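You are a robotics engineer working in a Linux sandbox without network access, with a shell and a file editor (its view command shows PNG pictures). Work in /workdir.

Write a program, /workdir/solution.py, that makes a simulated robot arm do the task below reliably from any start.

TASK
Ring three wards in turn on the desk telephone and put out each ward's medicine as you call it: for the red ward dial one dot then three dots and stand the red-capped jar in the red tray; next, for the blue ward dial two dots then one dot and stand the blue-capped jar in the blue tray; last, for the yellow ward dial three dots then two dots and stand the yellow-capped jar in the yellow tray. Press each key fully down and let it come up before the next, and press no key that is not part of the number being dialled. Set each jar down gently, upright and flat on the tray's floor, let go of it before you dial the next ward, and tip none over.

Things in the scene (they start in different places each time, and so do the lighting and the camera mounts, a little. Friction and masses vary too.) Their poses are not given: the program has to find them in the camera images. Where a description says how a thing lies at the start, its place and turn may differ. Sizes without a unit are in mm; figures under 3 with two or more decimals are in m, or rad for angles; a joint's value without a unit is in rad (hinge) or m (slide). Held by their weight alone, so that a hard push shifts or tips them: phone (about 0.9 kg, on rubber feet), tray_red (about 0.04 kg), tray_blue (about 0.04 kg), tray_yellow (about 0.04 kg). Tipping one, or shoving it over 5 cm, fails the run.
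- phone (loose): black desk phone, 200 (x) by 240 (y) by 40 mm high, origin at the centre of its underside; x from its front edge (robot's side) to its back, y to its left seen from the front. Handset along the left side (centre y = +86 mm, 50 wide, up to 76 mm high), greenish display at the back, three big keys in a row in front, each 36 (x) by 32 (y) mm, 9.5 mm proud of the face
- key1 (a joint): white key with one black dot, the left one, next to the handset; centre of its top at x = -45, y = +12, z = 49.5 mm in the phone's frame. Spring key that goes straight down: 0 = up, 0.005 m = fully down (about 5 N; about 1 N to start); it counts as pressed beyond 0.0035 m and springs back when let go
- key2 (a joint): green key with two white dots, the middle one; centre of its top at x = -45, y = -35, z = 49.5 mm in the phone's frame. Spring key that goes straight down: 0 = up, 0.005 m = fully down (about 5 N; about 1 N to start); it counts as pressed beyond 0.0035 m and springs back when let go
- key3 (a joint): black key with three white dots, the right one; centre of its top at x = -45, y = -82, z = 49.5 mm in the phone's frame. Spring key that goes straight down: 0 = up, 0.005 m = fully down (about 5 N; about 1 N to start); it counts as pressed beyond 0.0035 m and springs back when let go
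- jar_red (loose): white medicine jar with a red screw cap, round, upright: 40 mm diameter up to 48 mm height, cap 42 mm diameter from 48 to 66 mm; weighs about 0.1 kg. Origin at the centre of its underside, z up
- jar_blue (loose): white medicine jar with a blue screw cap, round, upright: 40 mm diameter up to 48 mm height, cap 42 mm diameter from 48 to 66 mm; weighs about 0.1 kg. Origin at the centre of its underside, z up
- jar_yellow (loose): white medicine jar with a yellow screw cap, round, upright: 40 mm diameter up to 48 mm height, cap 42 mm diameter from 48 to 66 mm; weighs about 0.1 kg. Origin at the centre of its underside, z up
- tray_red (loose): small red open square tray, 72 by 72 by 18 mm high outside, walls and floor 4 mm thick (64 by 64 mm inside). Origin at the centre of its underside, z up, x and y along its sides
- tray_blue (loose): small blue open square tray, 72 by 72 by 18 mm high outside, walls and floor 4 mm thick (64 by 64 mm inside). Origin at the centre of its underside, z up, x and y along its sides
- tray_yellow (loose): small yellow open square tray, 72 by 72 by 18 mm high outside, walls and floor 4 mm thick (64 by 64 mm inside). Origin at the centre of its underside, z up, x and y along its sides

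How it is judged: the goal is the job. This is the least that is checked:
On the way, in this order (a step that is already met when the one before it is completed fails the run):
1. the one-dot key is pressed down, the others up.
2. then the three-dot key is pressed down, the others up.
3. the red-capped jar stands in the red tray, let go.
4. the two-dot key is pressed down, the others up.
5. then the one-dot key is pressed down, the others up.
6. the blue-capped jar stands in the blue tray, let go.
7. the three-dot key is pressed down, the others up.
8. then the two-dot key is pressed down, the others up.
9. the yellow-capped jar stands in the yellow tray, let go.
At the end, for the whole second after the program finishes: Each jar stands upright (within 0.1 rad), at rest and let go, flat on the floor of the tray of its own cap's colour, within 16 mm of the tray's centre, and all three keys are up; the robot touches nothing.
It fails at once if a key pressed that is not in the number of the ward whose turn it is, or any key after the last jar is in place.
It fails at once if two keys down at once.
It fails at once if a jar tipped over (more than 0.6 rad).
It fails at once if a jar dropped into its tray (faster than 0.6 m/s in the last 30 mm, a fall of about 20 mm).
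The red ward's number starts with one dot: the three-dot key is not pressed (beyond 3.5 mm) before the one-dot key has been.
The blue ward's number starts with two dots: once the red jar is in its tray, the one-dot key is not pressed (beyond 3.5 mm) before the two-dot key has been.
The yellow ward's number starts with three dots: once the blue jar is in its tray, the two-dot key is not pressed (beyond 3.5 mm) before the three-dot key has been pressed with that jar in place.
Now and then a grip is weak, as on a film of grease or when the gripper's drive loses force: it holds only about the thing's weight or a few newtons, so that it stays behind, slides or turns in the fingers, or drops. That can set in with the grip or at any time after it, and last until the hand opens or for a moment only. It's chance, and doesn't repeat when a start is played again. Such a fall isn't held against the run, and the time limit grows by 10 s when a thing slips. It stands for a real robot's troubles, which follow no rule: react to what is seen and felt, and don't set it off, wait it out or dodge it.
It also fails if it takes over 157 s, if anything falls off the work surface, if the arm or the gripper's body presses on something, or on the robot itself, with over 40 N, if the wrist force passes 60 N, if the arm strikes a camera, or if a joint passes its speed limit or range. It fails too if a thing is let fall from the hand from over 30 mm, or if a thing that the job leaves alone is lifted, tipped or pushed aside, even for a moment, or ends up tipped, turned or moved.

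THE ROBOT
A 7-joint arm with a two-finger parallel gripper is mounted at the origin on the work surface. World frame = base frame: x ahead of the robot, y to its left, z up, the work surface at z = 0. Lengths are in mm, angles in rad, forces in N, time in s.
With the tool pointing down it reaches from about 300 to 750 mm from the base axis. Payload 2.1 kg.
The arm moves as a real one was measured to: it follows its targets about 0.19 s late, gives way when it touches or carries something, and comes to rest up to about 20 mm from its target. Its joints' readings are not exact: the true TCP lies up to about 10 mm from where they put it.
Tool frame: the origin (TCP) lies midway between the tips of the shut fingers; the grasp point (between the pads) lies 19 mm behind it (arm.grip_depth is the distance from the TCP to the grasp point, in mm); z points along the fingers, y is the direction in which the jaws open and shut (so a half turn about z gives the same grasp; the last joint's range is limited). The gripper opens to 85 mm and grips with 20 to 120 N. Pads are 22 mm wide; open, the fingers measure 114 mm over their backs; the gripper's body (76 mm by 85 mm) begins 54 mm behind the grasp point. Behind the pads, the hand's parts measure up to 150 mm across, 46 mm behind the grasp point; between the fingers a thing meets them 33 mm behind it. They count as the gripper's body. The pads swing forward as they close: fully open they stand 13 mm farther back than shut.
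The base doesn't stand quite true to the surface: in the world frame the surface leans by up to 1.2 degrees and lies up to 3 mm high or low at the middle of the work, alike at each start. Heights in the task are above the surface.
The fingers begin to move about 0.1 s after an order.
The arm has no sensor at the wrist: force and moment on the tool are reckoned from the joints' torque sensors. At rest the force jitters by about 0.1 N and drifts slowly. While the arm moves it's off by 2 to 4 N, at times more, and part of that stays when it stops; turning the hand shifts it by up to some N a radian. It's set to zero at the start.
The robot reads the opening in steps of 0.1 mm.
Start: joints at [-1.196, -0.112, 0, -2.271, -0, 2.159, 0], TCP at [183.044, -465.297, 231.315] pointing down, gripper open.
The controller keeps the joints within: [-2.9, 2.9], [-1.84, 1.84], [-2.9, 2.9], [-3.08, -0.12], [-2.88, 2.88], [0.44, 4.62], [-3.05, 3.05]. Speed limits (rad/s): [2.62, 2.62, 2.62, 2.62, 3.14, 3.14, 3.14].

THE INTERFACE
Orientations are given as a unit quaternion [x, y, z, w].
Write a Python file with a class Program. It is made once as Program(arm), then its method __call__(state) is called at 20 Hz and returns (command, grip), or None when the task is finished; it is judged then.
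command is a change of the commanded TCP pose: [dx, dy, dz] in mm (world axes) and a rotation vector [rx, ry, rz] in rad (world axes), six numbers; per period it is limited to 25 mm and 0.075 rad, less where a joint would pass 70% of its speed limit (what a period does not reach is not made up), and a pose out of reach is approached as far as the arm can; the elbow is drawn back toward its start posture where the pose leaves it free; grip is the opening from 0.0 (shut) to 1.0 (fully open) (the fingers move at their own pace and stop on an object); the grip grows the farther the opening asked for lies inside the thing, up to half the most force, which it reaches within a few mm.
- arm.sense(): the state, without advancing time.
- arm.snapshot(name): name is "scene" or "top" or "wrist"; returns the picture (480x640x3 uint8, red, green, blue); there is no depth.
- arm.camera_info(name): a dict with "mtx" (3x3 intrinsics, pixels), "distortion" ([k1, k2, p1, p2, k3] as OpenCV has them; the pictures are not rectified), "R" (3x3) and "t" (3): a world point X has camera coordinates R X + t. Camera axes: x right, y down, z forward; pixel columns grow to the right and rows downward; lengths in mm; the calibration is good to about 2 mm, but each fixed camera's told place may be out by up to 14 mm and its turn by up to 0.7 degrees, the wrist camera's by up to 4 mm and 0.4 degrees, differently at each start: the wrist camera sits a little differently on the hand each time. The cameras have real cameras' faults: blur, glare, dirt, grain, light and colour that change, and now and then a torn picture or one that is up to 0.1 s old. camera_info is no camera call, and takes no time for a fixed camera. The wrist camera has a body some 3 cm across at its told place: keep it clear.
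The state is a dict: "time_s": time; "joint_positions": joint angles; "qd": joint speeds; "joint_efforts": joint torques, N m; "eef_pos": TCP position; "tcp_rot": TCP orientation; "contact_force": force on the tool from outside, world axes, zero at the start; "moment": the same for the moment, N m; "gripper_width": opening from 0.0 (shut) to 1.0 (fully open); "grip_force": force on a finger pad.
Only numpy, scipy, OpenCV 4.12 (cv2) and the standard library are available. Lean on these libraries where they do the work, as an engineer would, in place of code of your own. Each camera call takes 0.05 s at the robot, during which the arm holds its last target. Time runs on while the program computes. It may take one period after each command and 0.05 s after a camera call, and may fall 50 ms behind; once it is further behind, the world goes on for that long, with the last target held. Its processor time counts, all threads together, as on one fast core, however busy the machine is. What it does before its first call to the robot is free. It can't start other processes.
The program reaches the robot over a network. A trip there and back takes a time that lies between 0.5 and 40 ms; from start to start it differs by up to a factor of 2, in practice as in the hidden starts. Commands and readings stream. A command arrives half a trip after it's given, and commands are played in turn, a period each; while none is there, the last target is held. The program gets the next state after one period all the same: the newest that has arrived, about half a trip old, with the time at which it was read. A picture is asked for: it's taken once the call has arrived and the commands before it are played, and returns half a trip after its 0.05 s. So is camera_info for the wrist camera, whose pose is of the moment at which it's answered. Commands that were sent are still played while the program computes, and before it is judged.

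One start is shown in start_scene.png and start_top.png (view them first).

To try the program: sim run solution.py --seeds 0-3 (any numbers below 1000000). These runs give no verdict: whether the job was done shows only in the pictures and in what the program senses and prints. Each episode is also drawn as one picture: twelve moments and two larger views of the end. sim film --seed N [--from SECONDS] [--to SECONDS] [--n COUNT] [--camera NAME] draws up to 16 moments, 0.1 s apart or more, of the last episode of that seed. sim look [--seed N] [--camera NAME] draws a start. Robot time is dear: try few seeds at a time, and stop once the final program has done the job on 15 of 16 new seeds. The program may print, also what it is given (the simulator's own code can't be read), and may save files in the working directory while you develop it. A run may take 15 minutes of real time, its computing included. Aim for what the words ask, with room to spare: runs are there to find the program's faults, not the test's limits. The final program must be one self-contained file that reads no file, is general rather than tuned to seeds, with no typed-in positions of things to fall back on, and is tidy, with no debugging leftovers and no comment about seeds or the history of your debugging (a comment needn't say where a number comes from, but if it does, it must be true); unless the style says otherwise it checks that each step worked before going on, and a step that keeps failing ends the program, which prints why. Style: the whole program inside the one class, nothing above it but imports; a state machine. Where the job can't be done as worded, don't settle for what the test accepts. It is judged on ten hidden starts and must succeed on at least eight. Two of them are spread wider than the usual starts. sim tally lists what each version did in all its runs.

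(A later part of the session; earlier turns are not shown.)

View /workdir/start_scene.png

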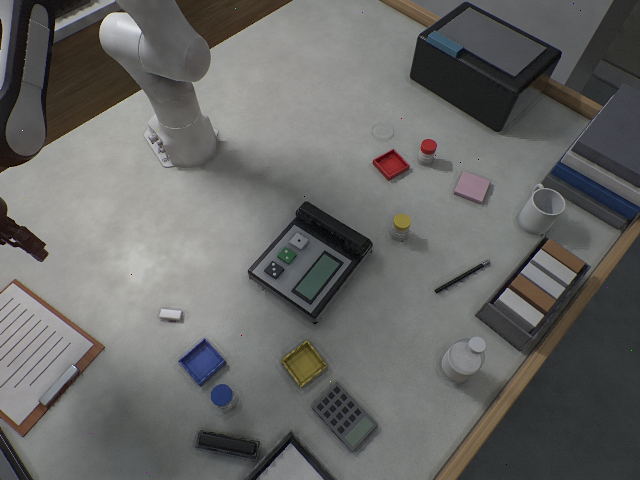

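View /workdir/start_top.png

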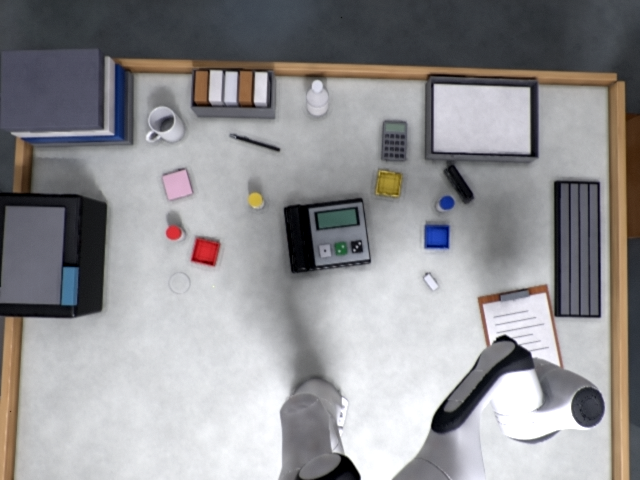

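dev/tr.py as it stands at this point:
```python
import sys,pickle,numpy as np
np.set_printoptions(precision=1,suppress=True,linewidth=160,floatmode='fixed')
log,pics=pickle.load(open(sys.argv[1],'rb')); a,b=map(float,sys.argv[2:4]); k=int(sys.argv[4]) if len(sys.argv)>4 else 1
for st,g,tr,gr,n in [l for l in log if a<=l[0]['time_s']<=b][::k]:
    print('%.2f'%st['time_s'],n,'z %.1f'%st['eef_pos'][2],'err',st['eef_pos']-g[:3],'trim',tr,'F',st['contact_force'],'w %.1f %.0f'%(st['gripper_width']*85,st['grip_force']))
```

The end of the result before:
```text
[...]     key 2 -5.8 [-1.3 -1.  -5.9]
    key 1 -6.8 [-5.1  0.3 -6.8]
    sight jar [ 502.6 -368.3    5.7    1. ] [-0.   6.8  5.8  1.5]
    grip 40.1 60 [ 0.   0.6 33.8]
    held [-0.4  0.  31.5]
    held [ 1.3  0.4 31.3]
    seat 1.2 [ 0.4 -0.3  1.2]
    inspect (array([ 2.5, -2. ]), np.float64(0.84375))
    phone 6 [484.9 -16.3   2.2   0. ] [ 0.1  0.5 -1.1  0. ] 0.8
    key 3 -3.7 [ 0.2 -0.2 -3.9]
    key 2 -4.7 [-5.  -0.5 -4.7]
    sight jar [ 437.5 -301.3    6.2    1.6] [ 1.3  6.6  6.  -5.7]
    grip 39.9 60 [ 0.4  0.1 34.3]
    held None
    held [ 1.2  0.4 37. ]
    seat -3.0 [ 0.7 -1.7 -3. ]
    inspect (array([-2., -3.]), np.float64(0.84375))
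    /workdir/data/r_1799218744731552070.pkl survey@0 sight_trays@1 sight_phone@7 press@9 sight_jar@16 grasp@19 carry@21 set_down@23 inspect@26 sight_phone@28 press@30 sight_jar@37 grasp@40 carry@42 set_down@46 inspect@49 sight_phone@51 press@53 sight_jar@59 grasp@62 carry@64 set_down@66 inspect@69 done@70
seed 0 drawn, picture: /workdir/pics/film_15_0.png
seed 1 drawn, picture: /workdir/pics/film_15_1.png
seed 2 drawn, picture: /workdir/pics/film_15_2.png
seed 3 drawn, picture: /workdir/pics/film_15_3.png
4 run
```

```bash
cd /workdir; python3 dev/tr.py data/r_1799218744671191684.pkl 66.3 70 2; echo; python3 dev/tr.py data/r_1799218744749226499.pkl 63.5 67 2; cat > dev/pv2.py <<'E'
import sys,pickle,numpy as np,cv2
ims=[]
for a in sys.argv[1:]:
    f,t0,t1=a.split(':')
    import glob; log,pics=pickle.load(open(glob.glob('data/r_*%s.pkl'%f)[0],'rb'))
    for n,im,ci,st,sn in pics:
        if float(t0)<=st['time_s']<=float(t1):
            im=im[...,::-1].copy(); cv2.putText(im,'%s %.1f %s'%(f,st['time_s'],sn),(5,18),0,.6,(0,0,255),2); ims.append(im)
ims=ims[:12]
while len(ims)%3: ims.append(ims[0]*0)
cv2.imwrite('m.png',np.vstack([np.hstack(ims[i:i+3]) for i in range(0,len(ims),3)]))
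E
python3 dev/pv2.py 1684:66:80 6499:63:80 2070:63:67 6551:47:53
```

View /workdir/m.png

View /workdir/pics/film_15_2.png

```text
66.34 grasp z 64.1 err [ 0.0  0.7 24.1] trim [1.7 1.0 1.1] F [-0.9  1.5  0.9] w 70.0 0
66.44 grasp z 55.3 err [-0.0  0.6 24.0] trim [1.7 0.8 1.1] F [-0.4  0.5  0.5] w 70.0 0
66.54 grasp z 46.4 err [-0.0  0.4 19.4] trim [1.7 0.7 1.1] F [-0.3  1.2  0.1] w 70.0 0
66.64 grasp z 37.7 err [-0.2  0.1 10.9] trim [1.7 0.7 1.1] F [ 0.2  2.6 -1.2] w 70.0 0
66.74 grasp z 30.4 err [-0.6 -0.3  3.6] trim [1.7 0.7 1.1] F [-1.0  1.3 -0.8] w 70.0 0
66.84 grasp z 26.6 err [-0.9 -0.7 -0.2] trim [1.7 0.7 1.1] F [-1.7  2.3 -0.4] w 70.0 0
66.94 grasp z 25.9 err [-0.8 -0.9 -0.9] trim [1.7 0.7 1.1] F [-1.3  2.5 -0.4] w 70.0 0
67.04 grasp z 25.9 err [-0.5 -0.8 -0.9] trim [1.7 0.7 1.1] F [-1.3  2.5 -0.7] w 65.4 0
67.14 grasp z 25.8 err [-0.3 -0.9 -1.0] trim [1.7 0.7 1.1] F [-1.2  2.4 -0.7] w 50.8 0
67.24 grasp z 26.5 err [ 0.2 -0.6 -0.3] trim [1.7 0.7 1.1] F [ 0.0  2.1 -0.3] w 40.1 60
67.34 grasp z 26.3 err [ 0.4 -0.9 -0.5] trim [1.7 0.7 1.1] F [0.7 2.3 0.5] w 39.9 60
67.44 carry z 26.3 err [ 0.5 -1.0 -3.1] trim [0.8 0.3 0.5] F [-0.6  1.6  3.1] w 39.9 60
67.54 carry z 26.2 err [  0.6  -1.2 -12.6] trim [0.4 0.2 0.3] F [-0.9  1.4  0.1] w 41.5 5
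67.64 carry z 26.2 err [  0.6  -1.3 -24.6] trim [0.2 0.1 0.1] F [-0.7  1.3 -0.3] w 41.5 4
67.74 carry z 27.6 err [  1.3  -0.9 -35.2] trim [0.1 0.0 0.1] F [-1.1  1.5 -0.4] w 41.5 4
67.84 carry z 33.5 err [  3.8   0.5 -39.5] trim [0.0 0.0 0.0] F [-0.6  1.1 -1.2] w 41.5 4
67.94 carry z 43.5 err [  5.7   1.2 -33.1] trim [0.0 0.0 0.0] F [-0.3  1.3 -1.6] w 41.5 3
68.04 carry z 55.8 err [  6.7   1.8 -21.0] trim [0.0 0.0 0.0] F [-0.8  2.8 -0.6] w 41.2 4
68.14 carry z 66.3 err [  7.5   2.4 -10.5] trim [0.0 0.0 0.0] F [-0.5  1.2 -0.5] w 29.0 0
68.31 carry z 72.7 err [ 7.7  4.6 -4.1] trim [0.0 0.0 0.0] F [-0.5  0.7 -0.2] w 25.5 0
68.41 carry z 72.5 err [ 6.9 14.1 -4.6] trim [0.0 0.0 0.0] F [ 0.0  1.4 -1.4] w 25.5 0
68.51 carry z 72.1 err [ 5.9 33.0 -5.5] trim [0.0 0.0 0.0] F [ 0.4  2.0 -0.9] w 25.5 0
68.61 carry z 70.5 err [ 6.0 52.1 -7.6] trim [0.0 0.0 0.0] F [-0.8  3.7 -0.1] w 25.5 0
68.71 carry z 68.6 err [ 10.9  62.0 -10.1] trim [0.0 0.0 0.0] F [-1.1  3.3  0.2] w 25.5 0
68.81 carry z 67.8 err [ 23.8  60.7 -11.6] trim [0.0 0.0 0.0] F [ 0.4  3.0 -0.7] w 25.5 0
68.91 carry z 68.3 err [ 40.3  53.3 -11.7] trim [0.0 0.0 0.0] F [0.6 1.5 0.2] w 25.5 0
69.01 carry z 69.1 err [ 49.6  48.0 -11.4] trim [0.0 0.0 0.0] F [ 1.1  0.9 -1.1] w 25.5 0
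69.11 carry z 69.8 err [ 45.1  49.5 -11.3] trim [0.0 0.0 0.0] F [0.3 1.6 0.4] w 25.5 0
69.21 carry z 70.7 err [ 30.8  56.2 -11.1] trim [0.0 0.0 0.0] F [0.1 2.9 0.7] w 25.5 0
69.31 carry z 72.1 err [ 16.9  62.2 -10.2] trim [0.0 0.0 0.0] F [-2.7  2.2 -0.0] w 25.5 0
69.41 carry z 74.0 err [ 9.0 64.4 -8.9] trim [0.0 0.0 0.0] F [-1.0  3.4 -1.7] w 25.5 0
69.51 carry z 75.9 err [ 6.3 63.2 -7.7] trim [0.0 0.0 0.0] F [-1.2  3.1 -0.6] w 25.5 0
69.61 carry z 77.3 err [ 5.9 61.0 -6.8] trim [0.0 0.0 0.0] F [-1.1  2.6  0.5] w 25.5 0
69.71 carry z 78.2 err [ 5.7 59.4 -6.6] trim [0.0 0.0 0.0] F [-1.2  1.8 -0.4] w 25.5 0
69.81 carry z 78.8 err [ 5.3 59.1 -6.5] trim [0.0 0.0 0.0] F [-0.1  2.6 -0.9] w 25.5 0
69.91 carry z 79.4 err [ 4.6 59.4 -6.5] trim [0.0 0.0 0.0] F [-1.4  2.2 -0.2] w 25.5 0

63.52 grasp z 41.8 err [ 0.7 -0.3  0.2] trim [ 9.0 -5.3  1.5] F [-8.1 -4.5 -0.6] w 70.0 0
63.62 grasp z 39.6 err [ 1.1 -0.5 -2.0] trim [ 8.8 -5.2  1.7] F [-7.8 -4.0 -0.5] w 70.0 0
63.72 grasp z 40.0 err [ 1.9 -0.8 -1.6] trim [ 8.8 -5.2  1.7] F [-8.1 -3.6 -0.2] w 70.0 0
63.82 grasp z 41.0 err [ 2.9 -1.2 -0.6] trim [ 8.8 -5.2  1.7] F [-7.5 -3.4 -0.7] w 65.4 0
63.92 grasp z 41.5 err [ 3.5 -1.4 -0.1] trim [ 8.8 -5.2  1.7] F [-7.6 -3.0 -0.8] w 50.8 0
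64.02 grasp z 42.5 err [ 4.5 -1.7  0.9] trim [ 8.8 -5.2  1.7] F [-7.0 -3.3 -1.9] w 40.1 60
64.12 grasp z 42.4 err [ 4.5 -1.9  0.8] trim [ 8.8 -5.2  1.7] F [-8.2 -3.2 -1.6] w 40.1 60
64.22 carry z 42.1 err [ 4.5 -1.8 -2.0] trim [ 4.3 -2.6  0.9] F [-8.8 -3.3  0.3] w 40.1 60
64.32 carry z 42.2 err [  4.5  -1.8 -11.5] trim [ 2.1 -1.3  0.4] F [-9.0 -3.5  0.8] w 40.1 60
64.42 carry z 42.2 err [  4.5  -1.8 -23.4] trim [ 1.0 -0.6  0.2] F [-8.7 -3.7  0.3] w 40.1 60
64.52 carry z 43.0 err [  4.8  -2.0 -34.6] trim [ 0.5 -0.3  0.1] F [-9.4 -2.8 -1.8] w 40.1 60
64.62 carry z 47.6 err [  6.4  -2.9 -40.1] trim [ 0.2 -0.1  0.0] F [-7.9 -2.5 -3.4] w 40.1 60
64.72 carry z 57.2 err [  8.9  -4.2 -34.3] trim [ 0.1 -0.1  0.0] F [-7.0 -2.2 -3.9] w 40.1 60
64.82 carry z 69.1 err [ 10.0  -4.6 -22.5] trim [ 0.1 -0.1  0.0] F [-8.1 -3.4 -1.7] w 40.1 60
64.92 carry z 79.4 err [ 10.6  -4.7 -12.3] trim [ 0.1 -0.1  0.0] F [-8.1 -2.1 -1.4] w 40.1 60
65.08 carry z 85.2 err [12.0 -4.4 -6.5] trim [ 0.0 -0.0  0.0] F [-7.4 -4.1 -2.0] w 40.1 60
65.18 carry z 84.0 err [20.7 -3.4 -7.9] trim [ 0.0 -0.0  0.0] F [-7.2 -3.0 -2.3] w 40.1 60
65.28 carry z 82.2 err [ 38.7  -2.1 -10.1] trim [ 0.0 -0.0  0.0] F [-6.7 -1.7 -1.1] w 40.1 60
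65.38 carry z 80.1 err [ 57.3  -0.9 -12.6] trim [ 0.0 -0.0  0.0] F [-7.4 -2.5 -1.2] w 40.1 60
65.48 carry z 78.8 err [ 68.9  -2.3 -14.5] trim [ 0.0 -0.0  0.0] F [-5.4 -2.4 -1.2] w 40.1 60
65.58 carry z 78.6 err [ 69.2  -9.7 -15.2] trim [ 0.0 -0.0  0.0] F [-6.0 -2.6 -0.7] w 40.1 60
65.68 carry z 79.4 err [ 55.5 -18.8 -14.6] trim [ 0.0 -0.0  0.0] F [-6.6 -2.9 -1.9] w 40.1 60
65.78 carry z 81.0 err [ 34.6 -21.6 -13.1] trim [ 0.0 -0.0  0.0] F [-7.3 -4.1 -1.1] w 40.1 60
65.88 carry z 82.9 err [ 17.2 -17.0 -11.2] trim [ 0.0 -0.0  0.0] F [-8.1 -4.0 -2.3] w 40.1 60
65.98 carry z 84.8 err [ 7.9 -9.8 -9.3] trim [ 0.0 -0.0  0.0] F [-7.6 -2.6 -2.6] w 40.1 60
66.08 carry z 86.2 err [ 4.2 -4.6 -7.9] trim [ 0.0 -0.0  0.0] F [-7.7 -3.6 -2.0] w 40.1 60
66.25 done z 86.4 err [ 2.9 -1.7 -7.7] trim [ 0.0 -0.0  0.0] F [-7.4 -3.7 -1.2] w 40.1 60
```

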